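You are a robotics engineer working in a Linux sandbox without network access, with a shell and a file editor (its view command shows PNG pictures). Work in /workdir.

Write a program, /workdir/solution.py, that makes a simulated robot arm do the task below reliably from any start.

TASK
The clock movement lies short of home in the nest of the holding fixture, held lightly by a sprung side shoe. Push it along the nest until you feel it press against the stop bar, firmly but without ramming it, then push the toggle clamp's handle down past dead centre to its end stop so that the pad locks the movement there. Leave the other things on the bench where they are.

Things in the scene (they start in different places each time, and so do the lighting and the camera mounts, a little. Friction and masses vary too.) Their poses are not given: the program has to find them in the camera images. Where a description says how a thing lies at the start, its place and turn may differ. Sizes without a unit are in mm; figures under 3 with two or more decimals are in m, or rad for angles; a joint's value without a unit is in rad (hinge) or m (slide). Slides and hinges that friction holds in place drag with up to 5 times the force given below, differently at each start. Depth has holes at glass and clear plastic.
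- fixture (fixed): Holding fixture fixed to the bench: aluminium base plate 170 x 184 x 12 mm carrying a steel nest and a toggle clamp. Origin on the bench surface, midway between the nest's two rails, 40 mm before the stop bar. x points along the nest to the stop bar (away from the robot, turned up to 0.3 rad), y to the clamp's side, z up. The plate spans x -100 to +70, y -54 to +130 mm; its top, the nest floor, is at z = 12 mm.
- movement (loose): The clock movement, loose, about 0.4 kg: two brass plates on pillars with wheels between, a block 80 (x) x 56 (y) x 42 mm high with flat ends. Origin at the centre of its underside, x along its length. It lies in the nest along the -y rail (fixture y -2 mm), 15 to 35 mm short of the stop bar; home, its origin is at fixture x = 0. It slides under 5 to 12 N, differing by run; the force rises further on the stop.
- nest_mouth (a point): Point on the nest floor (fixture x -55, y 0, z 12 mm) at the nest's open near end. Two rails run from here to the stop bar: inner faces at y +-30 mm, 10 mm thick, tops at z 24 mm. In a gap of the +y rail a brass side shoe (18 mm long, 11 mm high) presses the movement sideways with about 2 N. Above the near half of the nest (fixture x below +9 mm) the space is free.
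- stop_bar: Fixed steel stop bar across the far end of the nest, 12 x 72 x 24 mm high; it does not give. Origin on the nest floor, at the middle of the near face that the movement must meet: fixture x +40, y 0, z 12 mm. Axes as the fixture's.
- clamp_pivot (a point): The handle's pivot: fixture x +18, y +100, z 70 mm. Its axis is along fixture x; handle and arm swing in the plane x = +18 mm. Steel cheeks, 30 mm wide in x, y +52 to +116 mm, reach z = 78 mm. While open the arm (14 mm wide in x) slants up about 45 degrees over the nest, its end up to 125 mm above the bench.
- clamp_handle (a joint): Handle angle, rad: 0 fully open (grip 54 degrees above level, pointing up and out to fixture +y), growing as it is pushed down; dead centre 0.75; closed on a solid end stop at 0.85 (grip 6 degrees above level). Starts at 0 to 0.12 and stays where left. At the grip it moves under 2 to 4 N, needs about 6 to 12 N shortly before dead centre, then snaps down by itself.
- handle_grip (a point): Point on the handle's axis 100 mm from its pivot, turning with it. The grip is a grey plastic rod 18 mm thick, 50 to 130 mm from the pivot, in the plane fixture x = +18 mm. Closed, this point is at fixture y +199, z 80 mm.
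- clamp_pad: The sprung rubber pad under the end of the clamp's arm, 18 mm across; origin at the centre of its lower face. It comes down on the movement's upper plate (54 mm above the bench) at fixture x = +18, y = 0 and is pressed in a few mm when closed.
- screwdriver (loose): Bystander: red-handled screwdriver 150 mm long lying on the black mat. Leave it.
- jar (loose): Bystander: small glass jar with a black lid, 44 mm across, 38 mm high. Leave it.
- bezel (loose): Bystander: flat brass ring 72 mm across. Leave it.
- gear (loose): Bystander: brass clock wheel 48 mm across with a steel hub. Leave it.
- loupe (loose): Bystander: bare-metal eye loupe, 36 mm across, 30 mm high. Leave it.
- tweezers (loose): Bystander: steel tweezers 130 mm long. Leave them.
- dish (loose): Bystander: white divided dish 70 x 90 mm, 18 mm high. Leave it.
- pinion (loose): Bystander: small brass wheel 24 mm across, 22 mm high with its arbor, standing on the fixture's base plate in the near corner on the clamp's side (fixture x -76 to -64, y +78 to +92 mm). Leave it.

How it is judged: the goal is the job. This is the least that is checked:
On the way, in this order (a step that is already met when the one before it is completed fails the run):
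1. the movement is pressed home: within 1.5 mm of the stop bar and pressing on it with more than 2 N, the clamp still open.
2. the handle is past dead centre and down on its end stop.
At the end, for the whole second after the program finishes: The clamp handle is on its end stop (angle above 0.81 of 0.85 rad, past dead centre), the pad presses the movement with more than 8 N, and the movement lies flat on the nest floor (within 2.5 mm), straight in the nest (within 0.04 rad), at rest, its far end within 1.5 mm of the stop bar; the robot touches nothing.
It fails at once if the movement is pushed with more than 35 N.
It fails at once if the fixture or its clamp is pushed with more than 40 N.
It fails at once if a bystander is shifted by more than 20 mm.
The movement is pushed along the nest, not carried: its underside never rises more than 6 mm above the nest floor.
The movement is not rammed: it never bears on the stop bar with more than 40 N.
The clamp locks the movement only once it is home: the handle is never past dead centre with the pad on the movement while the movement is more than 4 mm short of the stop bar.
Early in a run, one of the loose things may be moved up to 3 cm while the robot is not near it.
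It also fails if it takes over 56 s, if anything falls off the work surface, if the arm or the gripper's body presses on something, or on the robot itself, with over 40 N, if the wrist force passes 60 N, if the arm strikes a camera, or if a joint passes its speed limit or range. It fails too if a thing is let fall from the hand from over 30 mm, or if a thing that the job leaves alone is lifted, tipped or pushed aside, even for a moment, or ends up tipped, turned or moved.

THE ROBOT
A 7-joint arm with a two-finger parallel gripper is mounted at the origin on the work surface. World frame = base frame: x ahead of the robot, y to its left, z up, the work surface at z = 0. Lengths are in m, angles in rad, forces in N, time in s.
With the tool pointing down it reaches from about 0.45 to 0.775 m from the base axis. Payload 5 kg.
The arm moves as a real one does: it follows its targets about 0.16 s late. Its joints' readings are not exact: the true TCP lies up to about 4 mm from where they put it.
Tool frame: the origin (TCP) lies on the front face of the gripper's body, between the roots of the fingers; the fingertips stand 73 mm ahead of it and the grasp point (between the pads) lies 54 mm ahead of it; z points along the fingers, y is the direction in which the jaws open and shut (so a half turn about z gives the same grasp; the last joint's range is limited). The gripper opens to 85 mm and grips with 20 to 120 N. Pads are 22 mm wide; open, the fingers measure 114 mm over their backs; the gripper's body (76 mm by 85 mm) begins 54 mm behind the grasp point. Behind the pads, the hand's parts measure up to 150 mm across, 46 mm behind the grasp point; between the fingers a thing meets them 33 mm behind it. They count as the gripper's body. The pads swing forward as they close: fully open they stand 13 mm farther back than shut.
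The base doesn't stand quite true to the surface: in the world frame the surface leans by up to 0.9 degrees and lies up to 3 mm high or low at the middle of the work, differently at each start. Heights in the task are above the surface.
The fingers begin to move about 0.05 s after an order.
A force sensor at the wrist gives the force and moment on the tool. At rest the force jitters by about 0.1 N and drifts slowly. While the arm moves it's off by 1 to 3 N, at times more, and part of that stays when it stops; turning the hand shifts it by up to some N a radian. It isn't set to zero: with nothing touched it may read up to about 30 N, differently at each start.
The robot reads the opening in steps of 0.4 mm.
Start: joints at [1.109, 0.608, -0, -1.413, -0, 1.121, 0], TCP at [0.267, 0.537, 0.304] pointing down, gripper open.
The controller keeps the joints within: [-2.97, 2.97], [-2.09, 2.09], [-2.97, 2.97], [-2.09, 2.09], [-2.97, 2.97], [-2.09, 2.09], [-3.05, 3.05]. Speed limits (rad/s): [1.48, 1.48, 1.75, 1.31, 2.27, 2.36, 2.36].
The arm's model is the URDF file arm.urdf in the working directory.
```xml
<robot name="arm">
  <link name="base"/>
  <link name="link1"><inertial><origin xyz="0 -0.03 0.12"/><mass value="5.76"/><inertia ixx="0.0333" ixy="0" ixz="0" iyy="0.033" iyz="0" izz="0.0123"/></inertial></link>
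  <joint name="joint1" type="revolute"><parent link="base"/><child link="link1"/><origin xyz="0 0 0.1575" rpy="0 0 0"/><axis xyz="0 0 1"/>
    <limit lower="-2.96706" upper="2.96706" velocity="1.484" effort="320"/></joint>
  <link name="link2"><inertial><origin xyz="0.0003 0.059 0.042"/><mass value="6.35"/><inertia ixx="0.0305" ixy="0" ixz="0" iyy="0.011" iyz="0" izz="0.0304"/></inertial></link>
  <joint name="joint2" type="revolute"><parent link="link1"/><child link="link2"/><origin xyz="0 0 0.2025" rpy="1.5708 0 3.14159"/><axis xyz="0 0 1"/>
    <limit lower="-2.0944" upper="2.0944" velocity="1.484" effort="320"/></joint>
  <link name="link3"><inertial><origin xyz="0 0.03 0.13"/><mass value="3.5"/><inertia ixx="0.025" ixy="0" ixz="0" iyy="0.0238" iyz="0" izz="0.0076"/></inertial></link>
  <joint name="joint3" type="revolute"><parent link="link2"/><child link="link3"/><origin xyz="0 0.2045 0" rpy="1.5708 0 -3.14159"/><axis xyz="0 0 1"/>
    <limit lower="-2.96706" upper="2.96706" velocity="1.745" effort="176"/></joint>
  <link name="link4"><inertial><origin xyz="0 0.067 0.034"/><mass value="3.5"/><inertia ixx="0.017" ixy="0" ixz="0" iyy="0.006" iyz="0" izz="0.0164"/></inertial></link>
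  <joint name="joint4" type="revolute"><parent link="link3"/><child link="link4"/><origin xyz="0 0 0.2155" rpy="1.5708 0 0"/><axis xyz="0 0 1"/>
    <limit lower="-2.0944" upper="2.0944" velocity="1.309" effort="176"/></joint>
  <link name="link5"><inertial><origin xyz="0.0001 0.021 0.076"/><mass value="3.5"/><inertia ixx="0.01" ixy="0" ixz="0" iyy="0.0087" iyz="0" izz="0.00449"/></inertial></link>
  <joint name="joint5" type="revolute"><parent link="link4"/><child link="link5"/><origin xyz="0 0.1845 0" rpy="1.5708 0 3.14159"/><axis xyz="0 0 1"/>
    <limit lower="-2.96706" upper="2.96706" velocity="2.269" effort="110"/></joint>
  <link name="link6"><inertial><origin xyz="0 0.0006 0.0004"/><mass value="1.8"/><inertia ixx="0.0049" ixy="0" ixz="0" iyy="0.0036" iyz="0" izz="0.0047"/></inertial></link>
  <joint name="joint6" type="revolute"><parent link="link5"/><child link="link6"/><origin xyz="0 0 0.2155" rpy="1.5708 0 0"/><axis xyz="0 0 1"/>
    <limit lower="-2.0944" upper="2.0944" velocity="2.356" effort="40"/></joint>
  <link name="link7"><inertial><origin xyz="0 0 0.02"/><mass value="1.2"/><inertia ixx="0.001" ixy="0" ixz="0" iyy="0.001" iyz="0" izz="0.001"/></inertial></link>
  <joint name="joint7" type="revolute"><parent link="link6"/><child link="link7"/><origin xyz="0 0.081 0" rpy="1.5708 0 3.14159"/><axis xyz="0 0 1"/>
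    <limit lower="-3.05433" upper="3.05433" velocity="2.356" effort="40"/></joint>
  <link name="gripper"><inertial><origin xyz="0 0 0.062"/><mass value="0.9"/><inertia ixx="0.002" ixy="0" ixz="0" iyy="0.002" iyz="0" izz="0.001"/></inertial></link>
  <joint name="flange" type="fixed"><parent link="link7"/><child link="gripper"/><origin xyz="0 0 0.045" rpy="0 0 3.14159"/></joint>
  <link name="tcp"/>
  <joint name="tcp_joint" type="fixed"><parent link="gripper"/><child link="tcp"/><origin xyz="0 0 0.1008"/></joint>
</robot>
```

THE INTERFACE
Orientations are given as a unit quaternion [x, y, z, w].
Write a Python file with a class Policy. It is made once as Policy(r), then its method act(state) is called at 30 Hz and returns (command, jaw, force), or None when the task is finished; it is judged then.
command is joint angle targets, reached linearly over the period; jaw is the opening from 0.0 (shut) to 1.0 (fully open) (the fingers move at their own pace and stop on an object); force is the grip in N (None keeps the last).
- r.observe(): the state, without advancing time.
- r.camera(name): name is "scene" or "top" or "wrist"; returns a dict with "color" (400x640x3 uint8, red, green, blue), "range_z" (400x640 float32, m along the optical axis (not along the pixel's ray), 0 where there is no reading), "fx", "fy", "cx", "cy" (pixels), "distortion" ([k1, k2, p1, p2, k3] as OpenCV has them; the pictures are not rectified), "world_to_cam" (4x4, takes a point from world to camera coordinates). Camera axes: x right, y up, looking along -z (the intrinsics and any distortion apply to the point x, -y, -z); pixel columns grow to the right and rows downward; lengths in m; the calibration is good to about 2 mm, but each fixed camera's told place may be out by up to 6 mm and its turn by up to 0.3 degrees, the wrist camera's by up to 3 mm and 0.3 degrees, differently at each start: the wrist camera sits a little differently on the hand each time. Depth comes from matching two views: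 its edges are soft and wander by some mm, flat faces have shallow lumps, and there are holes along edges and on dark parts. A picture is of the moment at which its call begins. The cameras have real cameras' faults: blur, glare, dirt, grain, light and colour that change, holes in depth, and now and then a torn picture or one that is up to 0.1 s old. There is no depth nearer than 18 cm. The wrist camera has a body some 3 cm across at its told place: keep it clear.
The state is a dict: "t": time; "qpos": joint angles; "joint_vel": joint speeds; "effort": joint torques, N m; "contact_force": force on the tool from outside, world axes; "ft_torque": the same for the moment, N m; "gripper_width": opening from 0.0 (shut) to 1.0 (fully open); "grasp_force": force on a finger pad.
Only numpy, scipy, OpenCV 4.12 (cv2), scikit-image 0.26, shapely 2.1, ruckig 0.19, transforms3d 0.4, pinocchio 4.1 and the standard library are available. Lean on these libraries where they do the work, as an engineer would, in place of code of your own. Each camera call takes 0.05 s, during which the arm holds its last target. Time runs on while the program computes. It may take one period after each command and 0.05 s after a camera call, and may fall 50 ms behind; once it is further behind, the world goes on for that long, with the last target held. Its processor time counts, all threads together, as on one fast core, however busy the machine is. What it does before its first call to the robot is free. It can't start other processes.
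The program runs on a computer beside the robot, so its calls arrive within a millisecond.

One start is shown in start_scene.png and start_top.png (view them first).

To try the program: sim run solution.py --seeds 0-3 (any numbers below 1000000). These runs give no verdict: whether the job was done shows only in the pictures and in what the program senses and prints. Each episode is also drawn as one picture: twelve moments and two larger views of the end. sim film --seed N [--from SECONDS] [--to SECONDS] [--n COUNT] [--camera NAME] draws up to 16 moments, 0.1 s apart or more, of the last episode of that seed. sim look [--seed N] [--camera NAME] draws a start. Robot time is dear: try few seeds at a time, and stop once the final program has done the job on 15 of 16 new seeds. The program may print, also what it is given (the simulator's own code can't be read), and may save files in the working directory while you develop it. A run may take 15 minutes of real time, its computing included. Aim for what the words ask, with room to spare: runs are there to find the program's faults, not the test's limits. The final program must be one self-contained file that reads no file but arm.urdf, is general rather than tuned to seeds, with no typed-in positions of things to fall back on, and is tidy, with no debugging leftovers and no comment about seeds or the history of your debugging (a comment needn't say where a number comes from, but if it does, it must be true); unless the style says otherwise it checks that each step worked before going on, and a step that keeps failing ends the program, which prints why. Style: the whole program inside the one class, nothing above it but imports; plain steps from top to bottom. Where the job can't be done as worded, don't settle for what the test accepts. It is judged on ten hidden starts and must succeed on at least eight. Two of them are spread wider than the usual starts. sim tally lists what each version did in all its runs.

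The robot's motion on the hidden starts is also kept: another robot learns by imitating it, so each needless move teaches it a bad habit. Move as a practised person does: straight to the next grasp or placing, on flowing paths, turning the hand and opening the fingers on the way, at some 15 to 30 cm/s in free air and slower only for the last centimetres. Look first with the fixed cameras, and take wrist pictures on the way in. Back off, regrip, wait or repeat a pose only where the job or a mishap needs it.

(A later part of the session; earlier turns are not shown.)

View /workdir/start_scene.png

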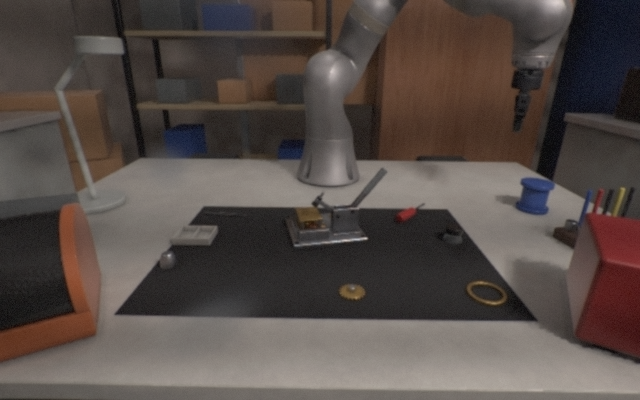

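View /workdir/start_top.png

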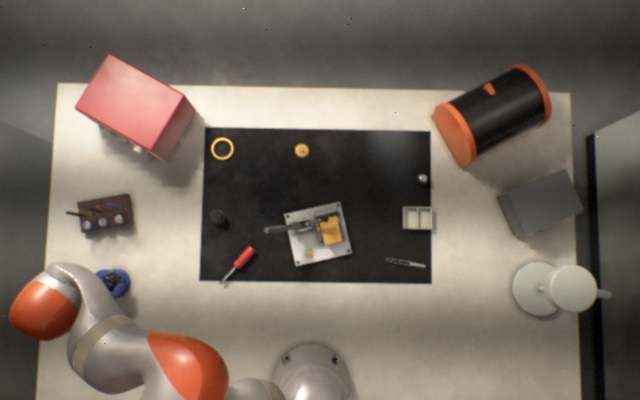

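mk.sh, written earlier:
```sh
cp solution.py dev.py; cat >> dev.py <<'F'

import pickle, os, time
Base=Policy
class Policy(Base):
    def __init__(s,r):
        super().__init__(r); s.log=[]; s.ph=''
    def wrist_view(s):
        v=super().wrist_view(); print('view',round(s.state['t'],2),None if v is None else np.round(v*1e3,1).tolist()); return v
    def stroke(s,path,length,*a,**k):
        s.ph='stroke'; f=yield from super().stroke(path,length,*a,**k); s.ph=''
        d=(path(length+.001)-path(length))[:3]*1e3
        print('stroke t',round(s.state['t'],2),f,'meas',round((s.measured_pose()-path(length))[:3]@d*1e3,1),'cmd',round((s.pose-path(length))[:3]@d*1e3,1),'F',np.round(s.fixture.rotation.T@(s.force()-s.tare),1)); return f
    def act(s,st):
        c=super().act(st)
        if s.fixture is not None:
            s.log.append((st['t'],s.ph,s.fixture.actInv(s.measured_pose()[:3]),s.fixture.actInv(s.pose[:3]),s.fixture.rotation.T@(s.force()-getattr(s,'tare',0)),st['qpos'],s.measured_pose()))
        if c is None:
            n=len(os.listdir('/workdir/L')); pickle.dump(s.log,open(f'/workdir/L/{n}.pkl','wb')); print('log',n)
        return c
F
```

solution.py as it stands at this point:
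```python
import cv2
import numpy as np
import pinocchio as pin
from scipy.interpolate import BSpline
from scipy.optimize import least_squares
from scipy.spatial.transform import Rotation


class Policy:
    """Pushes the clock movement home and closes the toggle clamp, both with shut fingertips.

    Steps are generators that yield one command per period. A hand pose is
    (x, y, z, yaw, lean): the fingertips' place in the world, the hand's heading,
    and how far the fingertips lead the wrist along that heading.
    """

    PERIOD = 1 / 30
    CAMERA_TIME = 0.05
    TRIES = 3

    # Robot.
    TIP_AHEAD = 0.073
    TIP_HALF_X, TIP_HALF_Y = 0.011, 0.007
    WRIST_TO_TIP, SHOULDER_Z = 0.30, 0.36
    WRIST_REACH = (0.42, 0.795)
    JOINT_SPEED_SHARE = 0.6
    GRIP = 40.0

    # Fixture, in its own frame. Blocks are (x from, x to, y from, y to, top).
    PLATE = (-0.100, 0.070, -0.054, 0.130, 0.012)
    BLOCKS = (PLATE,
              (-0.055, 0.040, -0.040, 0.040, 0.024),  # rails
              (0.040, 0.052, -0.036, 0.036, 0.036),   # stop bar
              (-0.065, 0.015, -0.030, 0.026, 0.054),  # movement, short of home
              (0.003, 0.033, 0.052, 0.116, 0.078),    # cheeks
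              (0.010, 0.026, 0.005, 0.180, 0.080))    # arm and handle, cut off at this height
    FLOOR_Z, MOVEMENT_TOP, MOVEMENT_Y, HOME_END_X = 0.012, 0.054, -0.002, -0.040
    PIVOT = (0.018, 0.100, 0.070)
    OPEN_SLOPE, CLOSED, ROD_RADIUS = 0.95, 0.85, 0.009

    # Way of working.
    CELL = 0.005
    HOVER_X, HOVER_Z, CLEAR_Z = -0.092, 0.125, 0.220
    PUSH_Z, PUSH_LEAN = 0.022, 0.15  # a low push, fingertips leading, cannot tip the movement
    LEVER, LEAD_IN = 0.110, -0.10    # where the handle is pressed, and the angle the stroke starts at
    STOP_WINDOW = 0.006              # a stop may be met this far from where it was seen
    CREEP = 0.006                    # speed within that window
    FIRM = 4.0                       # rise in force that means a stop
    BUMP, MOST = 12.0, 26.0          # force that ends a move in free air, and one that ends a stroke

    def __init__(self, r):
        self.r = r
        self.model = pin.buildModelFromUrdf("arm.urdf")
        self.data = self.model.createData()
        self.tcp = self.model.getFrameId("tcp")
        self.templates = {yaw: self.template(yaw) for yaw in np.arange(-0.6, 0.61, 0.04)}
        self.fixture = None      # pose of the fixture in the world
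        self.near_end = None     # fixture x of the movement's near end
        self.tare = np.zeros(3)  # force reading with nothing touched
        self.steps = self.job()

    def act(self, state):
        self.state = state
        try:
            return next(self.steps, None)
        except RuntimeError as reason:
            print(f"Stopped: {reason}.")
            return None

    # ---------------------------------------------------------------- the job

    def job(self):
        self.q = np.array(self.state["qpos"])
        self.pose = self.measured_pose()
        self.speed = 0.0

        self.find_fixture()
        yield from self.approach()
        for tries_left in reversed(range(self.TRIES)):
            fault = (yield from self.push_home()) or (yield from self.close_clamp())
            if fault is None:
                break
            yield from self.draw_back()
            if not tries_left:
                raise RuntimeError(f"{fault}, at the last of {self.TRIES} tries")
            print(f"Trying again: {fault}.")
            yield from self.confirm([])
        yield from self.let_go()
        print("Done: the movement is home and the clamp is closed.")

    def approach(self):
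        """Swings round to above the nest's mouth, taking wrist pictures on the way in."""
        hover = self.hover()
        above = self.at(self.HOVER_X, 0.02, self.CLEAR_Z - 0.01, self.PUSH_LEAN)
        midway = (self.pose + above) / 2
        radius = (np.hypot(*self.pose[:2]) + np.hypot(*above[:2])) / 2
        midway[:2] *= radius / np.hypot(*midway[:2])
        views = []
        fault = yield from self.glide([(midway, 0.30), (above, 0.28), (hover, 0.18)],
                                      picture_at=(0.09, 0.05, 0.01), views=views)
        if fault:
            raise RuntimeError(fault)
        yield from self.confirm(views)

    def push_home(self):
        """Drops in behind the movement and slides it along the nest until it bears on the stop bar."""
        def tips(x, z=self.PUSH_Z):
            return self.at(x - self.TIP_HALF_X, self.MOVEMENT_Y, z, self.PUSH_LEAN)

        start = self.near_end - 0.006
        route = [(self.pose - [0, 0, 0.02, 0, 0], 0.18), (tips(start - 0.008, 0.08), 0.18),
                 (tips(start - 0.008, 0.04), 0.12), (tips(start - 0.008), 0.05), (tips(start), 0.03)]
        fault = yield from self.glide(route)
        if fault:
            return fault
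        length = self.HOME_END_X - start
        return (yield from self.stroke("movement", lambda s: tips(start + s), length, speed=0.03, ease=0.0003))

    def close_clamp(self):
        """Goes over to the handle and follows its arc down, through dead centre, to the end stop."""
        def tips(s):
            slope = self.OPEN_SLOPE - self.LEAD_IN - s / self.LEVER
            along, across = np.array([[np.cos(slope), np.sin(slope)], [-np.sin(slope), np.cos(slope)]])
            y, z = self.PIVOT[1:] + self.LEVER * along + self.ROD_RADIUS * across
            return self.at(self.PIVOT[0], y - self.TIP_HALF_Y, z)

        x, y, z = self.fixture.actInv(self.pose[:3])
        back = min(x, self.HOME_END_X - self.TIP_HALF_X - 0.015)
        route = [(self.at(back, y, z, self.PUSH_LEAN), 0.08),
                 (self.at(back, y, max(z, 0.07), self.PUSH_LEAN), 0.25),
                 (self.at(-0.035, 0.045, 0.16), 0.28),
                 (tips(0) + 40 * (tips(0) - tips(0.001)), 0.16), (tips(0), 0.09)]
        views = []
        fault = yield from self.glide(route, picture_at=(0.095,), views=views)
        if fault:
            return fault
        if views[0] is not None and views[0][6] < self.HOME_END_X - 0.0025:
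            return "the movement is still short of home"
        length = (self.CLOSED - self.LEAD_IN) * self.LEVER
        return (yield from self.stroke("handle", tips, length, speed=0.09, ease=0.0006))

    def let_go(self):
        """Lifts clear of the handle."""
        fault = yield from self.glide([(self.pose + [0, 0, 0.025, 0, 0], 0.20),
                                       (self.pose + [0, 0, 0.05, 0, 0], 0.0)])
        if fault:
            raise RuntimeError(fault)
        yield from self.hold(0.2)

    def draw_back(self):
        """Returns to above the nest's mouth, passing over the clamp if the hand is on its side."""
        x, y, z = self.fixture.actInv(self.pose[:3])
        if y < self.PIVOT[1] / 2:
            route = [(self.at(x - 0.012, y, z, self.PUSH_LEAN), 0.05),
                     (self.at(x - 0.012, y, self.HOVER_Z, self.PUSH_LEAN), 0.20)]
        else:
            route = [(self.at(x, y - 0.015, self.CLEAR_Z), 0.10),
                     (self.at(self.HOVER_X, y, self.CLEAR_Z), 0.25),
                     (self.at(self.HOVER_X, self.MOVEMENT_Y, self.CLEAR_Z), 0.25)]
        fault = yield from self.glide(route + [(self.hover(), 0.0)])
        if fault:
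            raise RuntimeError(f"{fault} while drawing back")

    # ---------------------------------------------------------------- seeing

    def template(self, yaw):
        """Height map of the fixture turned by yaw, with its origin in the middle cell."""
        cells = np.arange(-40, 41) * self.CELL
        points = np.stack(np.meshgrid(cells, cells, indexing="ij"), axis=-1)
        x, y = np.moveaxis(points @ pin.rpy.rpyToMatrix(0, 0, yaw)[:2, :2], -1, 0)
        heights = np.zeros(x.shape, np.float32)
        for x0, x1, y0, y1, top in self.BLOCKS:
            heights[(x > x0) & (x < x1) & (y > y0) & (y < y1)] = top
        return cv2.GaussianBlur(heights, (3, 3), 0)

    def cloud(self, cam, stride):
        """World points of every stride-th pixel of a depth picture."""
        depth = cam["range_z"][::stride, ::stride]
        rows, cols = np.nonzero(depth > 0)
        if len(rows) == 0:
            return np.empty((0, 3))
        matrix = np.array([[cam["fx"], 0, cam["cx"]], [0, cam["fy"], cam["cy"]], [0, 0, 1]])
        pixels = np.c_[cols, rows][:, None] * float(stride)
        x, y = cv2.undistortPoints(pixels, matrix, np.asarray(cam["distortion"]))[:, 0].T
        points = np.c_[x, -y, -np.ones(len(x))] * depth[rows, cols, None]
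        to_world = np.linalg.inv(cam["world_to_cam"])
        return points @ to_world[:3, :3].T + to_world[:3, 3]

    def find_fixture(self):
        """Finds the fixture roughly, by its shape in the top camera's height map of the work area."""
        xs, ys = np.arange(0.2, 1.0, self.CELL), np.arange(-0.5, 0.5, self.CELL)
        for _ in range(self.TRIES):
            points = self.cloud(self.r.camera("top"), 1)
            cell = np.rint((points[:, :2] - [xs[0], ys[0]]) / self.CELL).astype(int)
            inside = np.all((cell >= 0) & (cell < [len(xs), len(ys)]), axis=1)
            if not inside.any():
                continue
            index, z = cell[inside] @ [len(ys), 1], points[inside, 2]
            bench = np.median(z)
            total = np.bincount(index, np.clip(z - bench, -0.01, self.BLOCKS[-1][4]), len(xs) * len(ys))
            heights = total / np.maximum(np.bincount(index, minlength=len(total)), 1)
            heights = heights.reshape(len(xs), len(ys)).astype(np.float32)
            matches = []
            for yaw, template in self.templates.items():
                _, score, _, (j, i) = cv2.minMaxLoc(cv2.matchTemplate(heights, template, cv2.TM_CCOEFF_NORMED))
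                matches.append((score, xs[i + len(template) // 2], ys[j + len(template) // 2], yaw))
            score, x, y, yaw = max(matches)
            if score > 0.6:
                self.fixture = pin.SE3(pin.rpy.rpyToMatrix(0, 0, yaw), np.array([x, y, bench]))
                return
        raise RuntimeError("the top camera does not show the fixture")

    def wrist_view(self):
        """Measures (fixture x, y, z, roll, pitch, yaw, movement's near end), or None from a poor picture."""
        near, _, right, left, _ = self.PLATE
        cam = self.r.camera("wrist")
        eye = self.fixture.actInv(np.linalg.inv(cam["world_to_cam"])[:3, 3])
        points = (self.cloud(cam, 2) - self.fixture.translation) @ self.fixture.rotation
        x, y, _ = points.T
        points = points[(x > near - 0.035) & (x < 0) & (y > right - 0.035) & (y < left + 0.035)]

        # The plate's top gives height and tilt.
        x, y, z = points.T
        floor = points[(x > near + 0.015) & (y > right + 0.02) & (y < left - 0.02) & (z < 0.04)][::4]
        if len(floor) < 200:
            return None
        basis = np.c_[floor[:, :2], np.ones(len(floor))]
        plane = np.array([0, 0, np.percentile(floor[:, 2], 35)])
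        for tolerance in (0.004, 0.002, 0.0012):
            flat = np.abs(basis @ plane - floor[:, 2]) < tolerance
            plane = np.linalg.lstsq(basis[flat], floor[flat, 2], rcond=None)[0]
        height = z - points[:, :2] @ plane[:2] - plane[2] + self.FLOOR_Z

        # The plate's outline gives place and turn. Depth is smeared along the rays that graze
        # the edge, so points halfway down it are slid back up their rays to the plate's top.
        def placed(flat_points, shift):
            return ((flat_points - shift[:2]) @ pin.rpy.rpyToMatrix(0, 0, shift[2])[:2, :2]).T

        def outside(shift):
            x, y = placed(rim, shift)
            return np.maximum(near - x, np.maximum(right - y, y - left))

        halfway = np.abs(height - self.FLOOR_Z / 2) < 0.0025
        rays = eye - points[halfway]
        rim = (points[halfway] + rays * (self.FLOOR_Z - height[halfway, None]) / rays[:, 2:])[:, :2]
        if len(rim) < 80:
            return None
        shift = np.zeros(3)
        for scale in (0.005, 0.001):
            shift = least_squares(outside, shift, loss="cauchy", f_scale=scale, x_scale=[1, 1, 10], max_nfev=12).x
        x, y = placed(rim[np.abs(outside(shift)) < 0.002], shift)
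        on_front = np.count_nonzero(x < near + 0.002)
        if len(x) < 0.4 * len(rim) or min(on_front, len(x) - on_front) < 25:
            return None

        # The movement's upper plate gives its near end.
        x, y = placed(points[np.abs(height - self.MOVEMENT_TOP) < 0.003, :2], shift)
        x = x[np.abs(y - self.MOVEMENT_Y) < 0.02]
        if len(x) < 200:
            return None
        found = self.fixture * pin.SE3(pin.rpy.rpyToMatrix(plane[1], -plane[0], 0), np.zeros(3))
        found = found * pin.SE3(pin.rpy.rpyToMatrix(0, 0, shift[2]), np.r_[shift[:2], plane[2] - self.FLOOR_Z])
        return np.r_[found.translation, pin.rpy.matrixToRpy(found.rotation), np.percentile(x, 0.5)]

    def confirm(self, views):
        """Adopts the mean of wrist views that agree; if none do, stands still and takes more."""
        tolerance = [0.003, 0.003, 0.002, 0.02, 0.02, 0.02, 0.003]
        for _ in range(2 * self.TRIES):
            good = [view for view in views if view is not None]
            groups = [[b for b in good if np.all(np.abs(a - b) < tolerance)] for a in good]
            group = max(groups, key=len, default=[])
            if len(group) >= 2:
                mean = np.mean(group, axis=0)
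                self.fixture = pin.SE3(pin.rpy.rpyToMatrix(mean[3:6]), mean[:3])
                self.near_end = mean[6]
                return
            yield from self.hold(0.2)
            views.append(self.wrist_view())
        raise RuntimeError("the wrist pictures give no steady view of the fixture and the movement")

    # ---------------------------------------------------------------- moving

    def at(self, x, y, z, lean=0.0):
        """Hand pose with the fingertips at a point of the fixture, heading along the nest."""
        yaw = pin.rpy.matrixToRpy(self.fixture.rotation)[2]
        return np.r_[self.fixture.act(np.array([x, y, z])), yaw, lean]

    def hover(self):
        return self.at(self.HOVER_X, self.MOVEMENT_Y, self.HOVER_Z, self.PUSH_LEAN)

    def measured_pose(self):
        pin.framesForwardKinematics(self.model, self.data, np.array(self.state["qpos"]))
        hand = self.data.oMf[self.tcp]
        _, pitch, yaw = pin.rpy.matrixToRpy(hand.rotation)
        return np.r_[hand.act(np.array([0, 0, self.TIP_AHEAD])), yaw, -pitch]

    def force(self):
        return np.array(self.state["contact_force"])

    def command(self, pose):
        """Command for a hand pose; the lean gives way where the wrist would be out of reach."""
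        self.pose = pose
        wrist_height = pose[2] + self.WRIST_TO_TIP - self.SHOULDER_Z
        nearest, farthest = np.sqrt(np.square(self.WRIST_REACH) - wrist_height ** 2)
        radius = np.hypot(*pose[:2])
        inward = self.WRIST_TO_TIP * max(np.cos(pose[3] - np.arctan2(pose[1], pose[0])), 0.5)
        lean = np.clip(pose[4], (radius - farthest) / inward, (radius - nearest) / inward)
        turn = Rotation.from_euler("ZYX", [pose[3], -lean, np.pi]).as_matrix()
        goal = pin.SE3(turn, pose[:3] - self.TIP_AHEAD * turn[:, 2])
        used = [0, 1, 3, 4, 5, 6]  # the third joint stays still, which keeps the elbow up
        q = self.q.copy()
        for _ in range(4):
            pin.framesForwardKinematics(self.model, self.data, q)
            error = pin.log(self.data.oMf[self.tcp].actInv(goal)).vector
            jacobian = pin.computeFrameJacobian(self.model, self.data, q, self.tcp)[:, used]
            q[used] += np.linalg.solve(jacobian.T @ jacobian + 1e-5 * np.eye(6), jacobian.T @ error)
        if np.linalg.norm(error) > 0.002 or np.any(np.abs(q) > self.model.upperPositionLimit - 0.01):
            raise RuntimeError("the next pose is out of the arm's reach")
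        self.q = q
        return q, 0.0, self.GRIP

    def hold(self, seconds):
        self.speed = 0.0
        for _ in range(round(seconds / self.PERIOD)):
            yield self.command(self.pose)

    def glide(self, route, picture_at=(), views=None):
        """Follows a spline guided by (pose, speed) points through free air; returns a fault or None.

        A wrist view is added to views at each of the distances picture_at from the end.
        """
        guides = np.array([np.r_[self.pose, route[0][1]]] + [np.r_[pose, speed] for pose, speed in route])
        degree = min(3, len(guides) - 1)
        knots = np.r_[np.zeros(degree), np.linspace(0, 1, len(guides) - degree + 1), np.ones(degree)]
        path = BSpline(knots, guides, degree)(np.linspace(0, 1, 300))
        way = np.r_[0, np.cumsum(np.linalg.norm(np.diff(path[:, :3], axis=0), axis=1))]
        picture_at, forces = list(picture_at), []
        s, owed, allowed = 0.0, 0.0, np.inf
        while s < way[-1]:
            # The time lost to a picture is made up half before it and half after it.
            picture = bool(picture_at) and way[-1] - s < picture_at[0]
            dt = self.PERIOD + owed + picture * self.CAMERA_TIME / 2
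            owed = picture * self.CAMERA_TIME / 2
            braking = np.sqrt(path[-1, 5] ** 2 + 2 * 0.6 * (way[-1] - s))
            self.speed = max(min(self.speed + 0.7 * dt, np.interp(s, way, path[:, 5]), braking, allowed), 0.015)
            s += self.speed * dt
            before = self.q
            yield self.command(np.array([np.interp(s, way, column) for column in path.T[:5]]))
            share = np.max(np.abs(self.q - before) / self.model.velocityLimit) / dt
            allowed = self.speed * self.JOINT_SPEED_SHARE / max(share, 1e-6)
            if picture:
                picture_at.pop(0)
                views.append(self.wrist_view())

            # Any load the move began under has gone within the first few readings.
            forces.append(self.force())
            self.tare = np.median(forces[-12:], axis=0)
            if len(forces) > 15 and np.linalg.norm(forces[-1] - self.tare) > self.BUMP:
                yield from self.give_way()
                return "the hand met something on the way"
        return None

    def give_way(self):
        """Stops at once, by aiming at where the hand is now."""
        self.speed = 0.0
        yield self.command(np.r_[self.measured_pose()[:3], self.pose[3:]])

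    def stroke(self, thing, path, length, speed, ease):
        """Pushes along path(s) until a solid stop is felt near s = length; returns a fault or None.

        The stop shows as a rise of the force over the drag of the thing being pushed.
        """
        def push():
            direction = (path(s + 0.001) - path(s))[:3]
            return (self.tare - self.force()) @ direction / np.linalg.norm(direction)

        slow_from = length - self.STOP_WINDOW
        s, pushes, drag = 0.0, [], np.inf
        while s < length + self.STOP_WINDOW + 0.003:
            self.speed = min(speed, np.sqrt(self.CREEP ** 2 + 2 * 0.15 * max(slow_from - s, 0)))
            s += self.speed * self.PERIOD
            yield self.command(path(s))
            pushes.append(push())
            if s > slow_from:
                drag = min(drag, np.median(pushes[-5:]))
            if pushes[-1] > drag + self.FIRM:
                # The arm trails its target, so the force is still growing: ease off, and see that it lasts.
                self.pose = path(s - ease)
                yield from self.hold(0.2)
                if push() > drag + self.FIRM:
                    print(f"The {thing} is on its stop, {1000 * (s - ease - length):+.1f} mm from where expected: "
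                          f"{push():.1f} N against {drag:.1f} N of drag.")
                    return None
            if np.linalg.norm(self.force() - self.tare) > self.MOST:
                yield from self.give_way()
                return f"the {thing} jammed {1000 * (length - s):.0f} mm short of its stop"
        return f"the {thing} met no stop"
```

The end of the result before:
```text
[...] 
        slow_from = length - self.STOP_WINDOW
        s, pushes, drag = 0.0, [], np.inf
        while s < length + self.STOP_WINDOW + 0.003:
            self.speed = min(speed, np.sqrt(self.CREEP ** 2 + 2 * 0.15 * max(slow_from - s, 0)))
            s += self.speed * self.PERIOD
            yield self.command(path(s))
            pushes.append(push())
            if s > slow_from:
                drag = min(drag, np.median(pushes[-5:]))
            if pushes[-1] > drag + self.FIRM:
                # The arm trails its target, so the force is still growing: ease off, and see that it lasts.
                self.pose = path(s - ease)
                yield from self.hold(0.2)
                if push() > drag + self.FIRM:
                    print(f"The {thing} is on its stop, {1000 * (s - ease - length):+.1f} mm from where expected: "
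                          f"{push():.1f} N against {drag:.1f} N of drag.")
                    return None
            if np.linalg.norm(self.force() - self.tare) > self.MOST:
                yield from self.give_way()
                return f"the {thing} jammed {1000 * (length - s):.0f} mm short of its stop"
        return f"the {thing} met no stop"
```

```bash
cd /workdir; sed -i 's/# a low push, fingertips leading, cannot tip the movement/# pushing low, fingertips leading, keeps the movement flat/' solution.py; sim run solution.py --seeds 100-107
```

```text
seed 100: ran (12.78 s)
  peaks (forces smoothed over 0.04 s; joint_speed as a share of its limit): {'wrist_N': 19.96, 'joint_speed': 0.67}
  printed:
    The movement is on its stop, +2.7 mm from where expected: 12.3 N against 1.9 N of drag.
    The handle is on its stop, +2.4 mm from where expected: 16.5 N against 6.4 N of drag.
    Done: the movement is home and the clamp is closed.
seed 101: ran (13.52 s)
  peaks (forces smoothed over 0.04 s; joint_speed as a share of its limit): {'wrist_N': 22.96, 'joint_speed': 0.46}
  printed:
    The movement is on its stop, +2.3 mm from where expected: 11.7 N against 1.4 N of drag.
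    The handle is on its stop, +2.2 mm from where expected: 19.9 N against 6.7 N of drag.
    Done: the movement is home and the clamp is closed.
seed 102: ran (11.75 s)
  peaks (forces smoothed over 0.04 s; joint_speed as a share of its limit): {'wrist_N': 17.82, 'joint_speed': 0.46}
  printed:
    The movement is on its stop, -1.1 mm from where expected: 9.7 N against 0.7 N of drag.
    The handle is on its stop, -1.2 mm from where expected: 15.4 N against 2.9 N of drag.
    Done: the movement is home and the clamp is closed.
seed 103: ran (12.98 s)
  peaks (forces smoothed over 0.04 s; joint_speed as a share of its limit): {'wrist_N': 25.4, 'joint_speed': 0.48}
  printed:
    The movement is on its stop, +2.2 mm from where expected: 11.1 N against 0.8 N of drag.
    The handle is on its stop, +1.2 mm from where expected: 21.5 N against 5.9 N of drag.
    Done: the movement is home and the clamp is closed.
seed 104: ran (12.45 s)
  peaks (forces smoothed over 0.04 s; joint_speed as a share of its limit): {'wrist_N': 15.54, 'joint_speed': 0.63}
  printed:
    The movement is on its stop, +2.0 mm from where expected: 11.3 N against 0.9 N of drag.
    The handle is on its stop, +1.4 mm from where expected: 11.1 N against 1.1 N of drag.
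    Done: the movement is home and the clamp is closed.
seed 105: ran (12.18 s)
  peaks (forces smoothed over 0.04 s; joint_speed as a share of its limit): {'wrist_N': 22.93, 'joint_speed': 0.49}
  printed:
    The movement is on its stop, -0.7 mm from where expected: 9.7 N against 1.2 N of drag.
    The handle is on its stop, +2.0 mm from where expected: 18.5 N against 6.4 N of drag.
    Done: the movement is home and the clamp is closed.
seed 106: ran (12.65 s)
  peaks (forces smoothed over 0.04 s; joint_speed as a share of its limit): {'wrist_N': 18.43, 'joint_speed': 0.57}
  printed:
    The movement is on its stop, +0.8 mm from where expected: 12.2 N against 1.4 N of drag.
    The handle is on its stop, +3.0 mm from where expected: 15.1 N against 7.0 N of drag.
    Done: the movement is home and the clamp is closed.
seed 107: ran (12.42 s)
  peaks (forces smoothed over 0.04 s; joint_speed as a share of its limit): {'wrist_N': 16.4, 'joint_speed': 0.42}
  printed:
    The movement is on its stop, +0.3 mm from where expected: 9.3 N against 0.5 N of drag.
    The handle is on its stop, +0.6 mm from where expected: 14.0 N against 2.2 N of drag.
    Done: the movement is home and the clamp is closed.
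seed 100 drawn, picture: /workdir/pics/film_34_100.png
seed 101 drawn, picture: /workdir/pics/film_34_101.png
seed 102 drawn, picture: /workdir/pics/film_34_102.png
seed 103 drawn, picture: /workdir/pics/film_34_103.png
seed 104 drawn, picture: /workdir/pics/film_34_104.png
seed 105 drawn, picture: /workdir/pics/film_34_105.png
seed 106 drawn, picture: /workdir/pics/film_34_106.png
seed 107 drawn, picture: /workdir/pics/film_34_107.png
8 run
```

```bash
cd /workdir; sim run solution.py --seeds 108-115 | grep -v drawn; python3 - <<'E'
import cv2,glob,numpy as np
T=[]
for k in range(100,116):
    im=cv2.imread(sorted(glob.glob(f'pics/film_*_{k}.png'))[-1])
    a=im[30:200,20:290];b=im[480:650,920:1190];w=cv2.resize(im[675:,:600],(227,170))
    T.append(np.hstack([a,b,w]))
cv2.imwrite('a.png',np.vstack([np.hstack(T[i:i+2]) for i in range(0,16,2)]))
E
sim tally
```

View /workdir/a.png

```text
seed 108: ran (13.22 s)
  peaks (forces smoothed over 0.04 s; joint_speed as a share of its limit): {'wrist_N': 17.57, 'joint_speed': 0.53}
  printed:
    The movement is on its stop, +3.0 mm from where expected: 12.0 N against 1.9 N of drag.
    The handle is on its stop, +0.4 mm from where expected: 14.9 N against 4.8 N of drag.
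    Done: the movement is home and the clamp is closed.
seed 109: ran (12.38 s)
  peaks (forces smoothed over 0.04 s; joint_speed as a share of its limit): {'wrist_N': 19.57, 'joint_speed': 0.59}
  printed:
    The movement is on its stop, -0.7 mm from where expected: 10.9 N against 1.6 N of drag.
    The handle is on its stop, +2.6 mm from where expected: 15.8 N against 6.9 N of drag.
    Done: the movement is home and the clamp is closed.
seed 110: ran (13.32 s)
  peaks (forces smoothed over 0.04 s; joint_speed as a share of its limit): {'wrist_N': 14.07, 'joint_speed': 0.44}
  printed:
    The movement is on its stop, +2.3 mm from where expected: 9.6 N against 0.8 N of drag.
    The handle is on its stop, +2.8 mm from where expected: 11.4 N against 0.3 N of drag.
    Done: the movement is home and the clamp is closed.
seed 111: ran (13.12 s)
  peaks (forces smoothed over 0.04 s; joint_speed as a share of its limit): {'wrist_N': 13.97, 'joint_speed': 0.4}
  printed:
    The movement is on its stop, +1.1 mm from where expected: 10.5 N against 1.0 N of drag.
    The handle is on its stop, +1.8 mm from where expected: 11.2 N against 2.0 N of drag.
    Done: the movement is home and the clamp is closed.
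seed 112: ran (12.42 s)
  peaks (forces smoothed over 0.04 s; joint_speed as a share of its limit): {'wrist_N': 17.29, 'joint_speed': 0.67}
  printed:
    The movement is on its stop, -0.3 mm from where expected: 10.5 N against 0.9 N of drag.
    The handle is on its stop, +2.0 mm from where expected: 14.8 N against 5.4 N of drag.
    Done: the movement is home and the clamp is closed.
seed 113: ran (11.95 s)
  peaks (forces smoothed over 0.04 s; joint_speed as a share of its limit): {'wrist_N': 19.42, 'joint_speed': 0.44}
  printed:
    The movement is on its stop, -1.6 mm from where expected: 11.4 N against 2.5 N of drag.
    The handle is on its stop, +0.6 mm from where expected: 16.7 N against 6.7 N of drag.
    Done: the movement is home and the clamp is closed.
seed 114: ran (12.85 s)
  peaks (forces smoothed over 0.04 s; joint_speed as a share of its limit): {'wrist_N': 14.37, 'joint_speed': 0.4}
  printed:
    The movement is on its stop, +1.2 mm from where expected: 10.9 N against 1.5 N of drag.
    The handle is on its stop, +0.6 mm from where expected: 11.7 N against 2.3 N of drag.
    Done: the movement is home and the clamp is closed.
seed 115: ran (12.42 s)
  peaks (forces smoothed over 0.04 s; joint_speed as a share of its limit): {'wrist_N': 17.55, 'joint_speed': 0.43}
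  printed:
    The movement is on its stop, -1.3 mm from where expected: 11.2 N against 1.1 N of drag.
    The handle is on its stop, -0.4 mm from where expected: 14.0 N against 4.9 N of drag.
    Done: the movement is home and the clamp is closed.
8 run
version 1, cap.py: 1 runs, on seeds 0; peak wrist force 0 N, highest fall 0 mm, largest shift of a thing to be left alone 0 mm
version 2, cap.py: 7 runs, on seeds 1-7; peak wrist force 0 N, highest fall 0 mm, largest shift of a thing to be left alone 0 mm
version 3, probe.py: 4 runs, on seeds 0-1,3,6; peak wrist force 3 N, highest fall 0 mm, largest shift of a thing to be left alone 0 mm
version 4, dev.py: 1 runs, on seeds 0; peak wrist force 27 N, highest fall 0 mm, largest shift of a thing to be left alone 0 mm
version 5, dev.py: 4 runs, on seeds 1-4; peak wrist force 19 N, highest fall 0 mm, largest shift of a thing to be left alone 0 mm
version 6, dev.py: 4 runs, on seeds 5-8; peak wrist force 0 N, highest fall 0 mm, largest shift of a thing to be left alone 0 mm
version 7, dev.py: 4 runs, on seeds 5-8; peak wrist force 22 N, highest fall 0 mm, largest shift of a thing to be left alone 0 mm
version 8, fault.py: 1 runs, on seeds 9; peak wrist force 28 N, highest fall 0 mm, largest shift of a thing to be left alone 0 mm
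version 9, solution.py as it stands: 16 runs, on seeds 100-115; peak wrist force 25 N, highest fall 0 mm, largest shift of a thing to be left alone 0 mm
```

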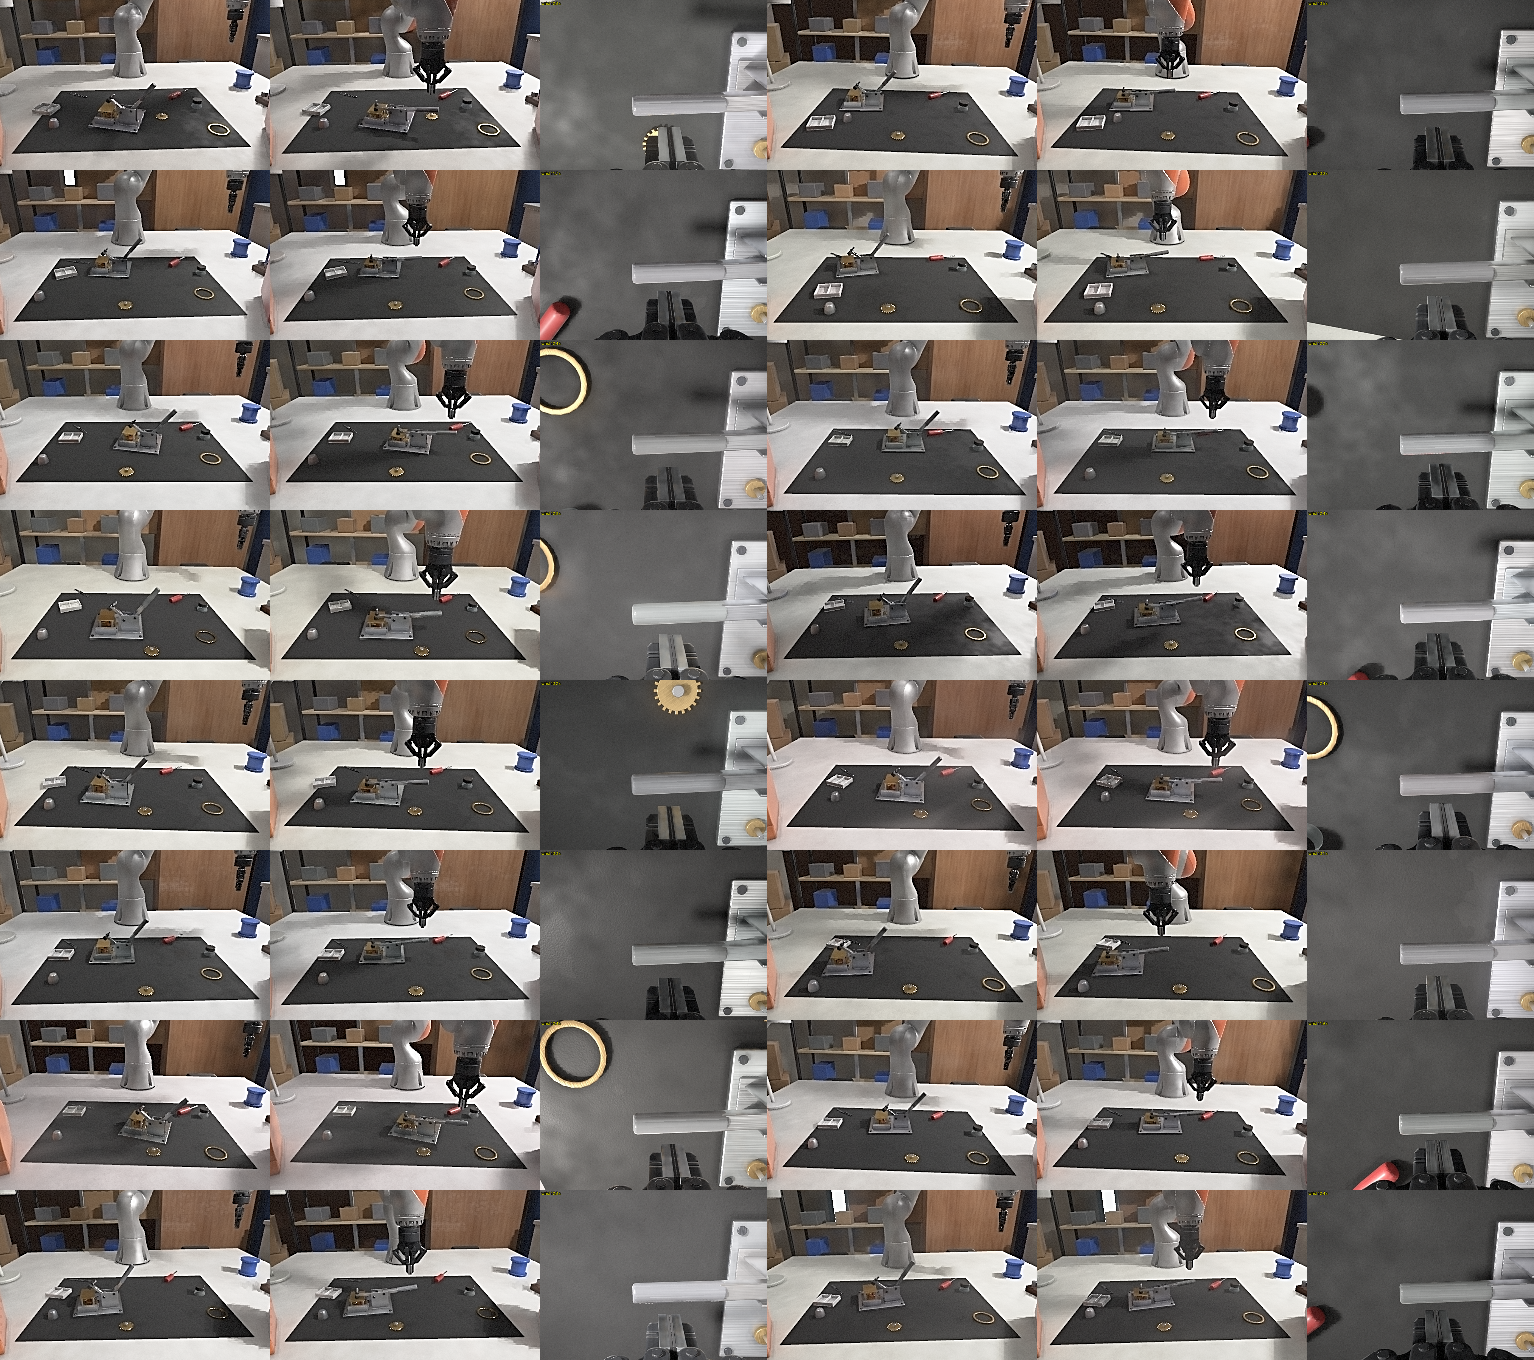

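```bash
cd /workdir; sim film --seed 106 --from 3 --to 12.6 --n 4 --camera scene; python3 - <<'E'
import cv2
im=cv2.imread('pics/part_106_0.png');print(im.shape)
cv2.imwrite('a.png',cv2.resize(im,None,fx=1.6,fy=1.6,interpolation=cv2.INTER_CUBIC))
E
rm -rf cap.py probe.py fault.py dev.py mk.sh p1.py p2.py v.py v2.py lg.py sm.py off.py d w L b.png w.png __pycache__
```

View /workdir/a.png

```text
picture: /workdir/pics/part_1_106.png
[ WARN:0@0.007] global loadsave.cpp:275 findDecoder imread_('pics/part_106_0.png'): can't open/read file: check file path/integrity
Traceback (most recent call last):
  File "<stdin>", line 2, in <module>
AttributeError: 'NoneType' object has no attribute 'shape'
```

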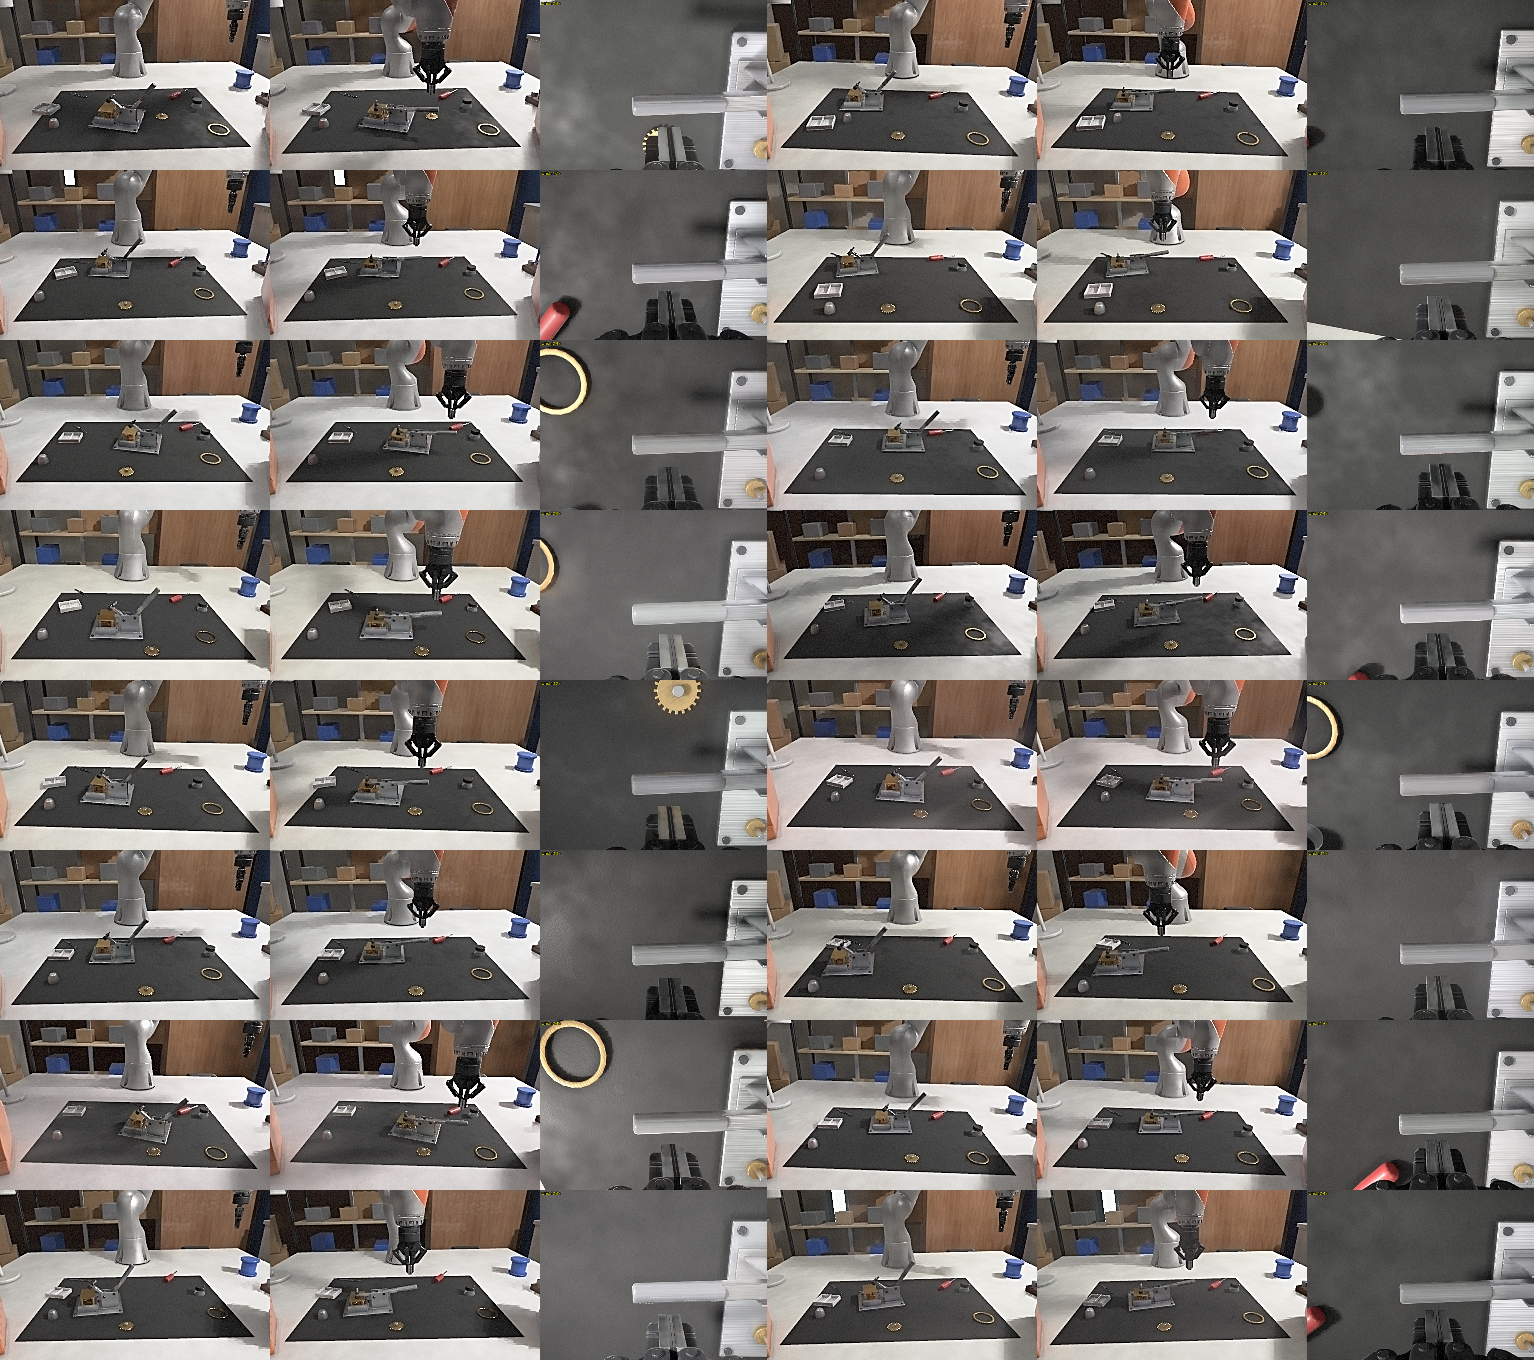

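View /workdir/pics/part_1_106.png

```bash
cd /workdir; rm -f a.png; ls; sim tally | tail -1
```

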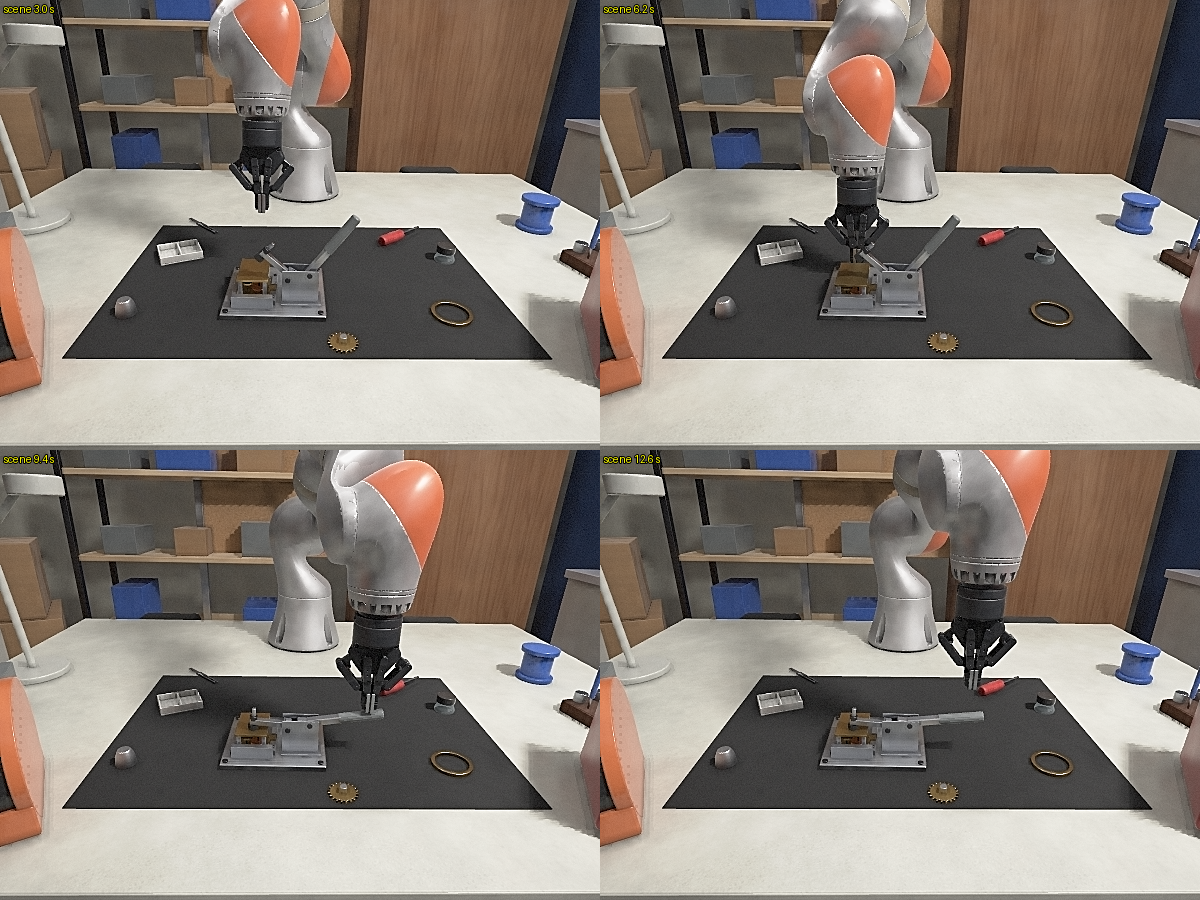

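```text
arm.urdf
pics
solution.py
start_scene.png
start_top.png
version 9, solution.py as it stands: 16 runs, on seeds 100-115; peak wrist force 25 N, highest fall 0 mm, largest shift of a thing to be left alone 0 mm
```

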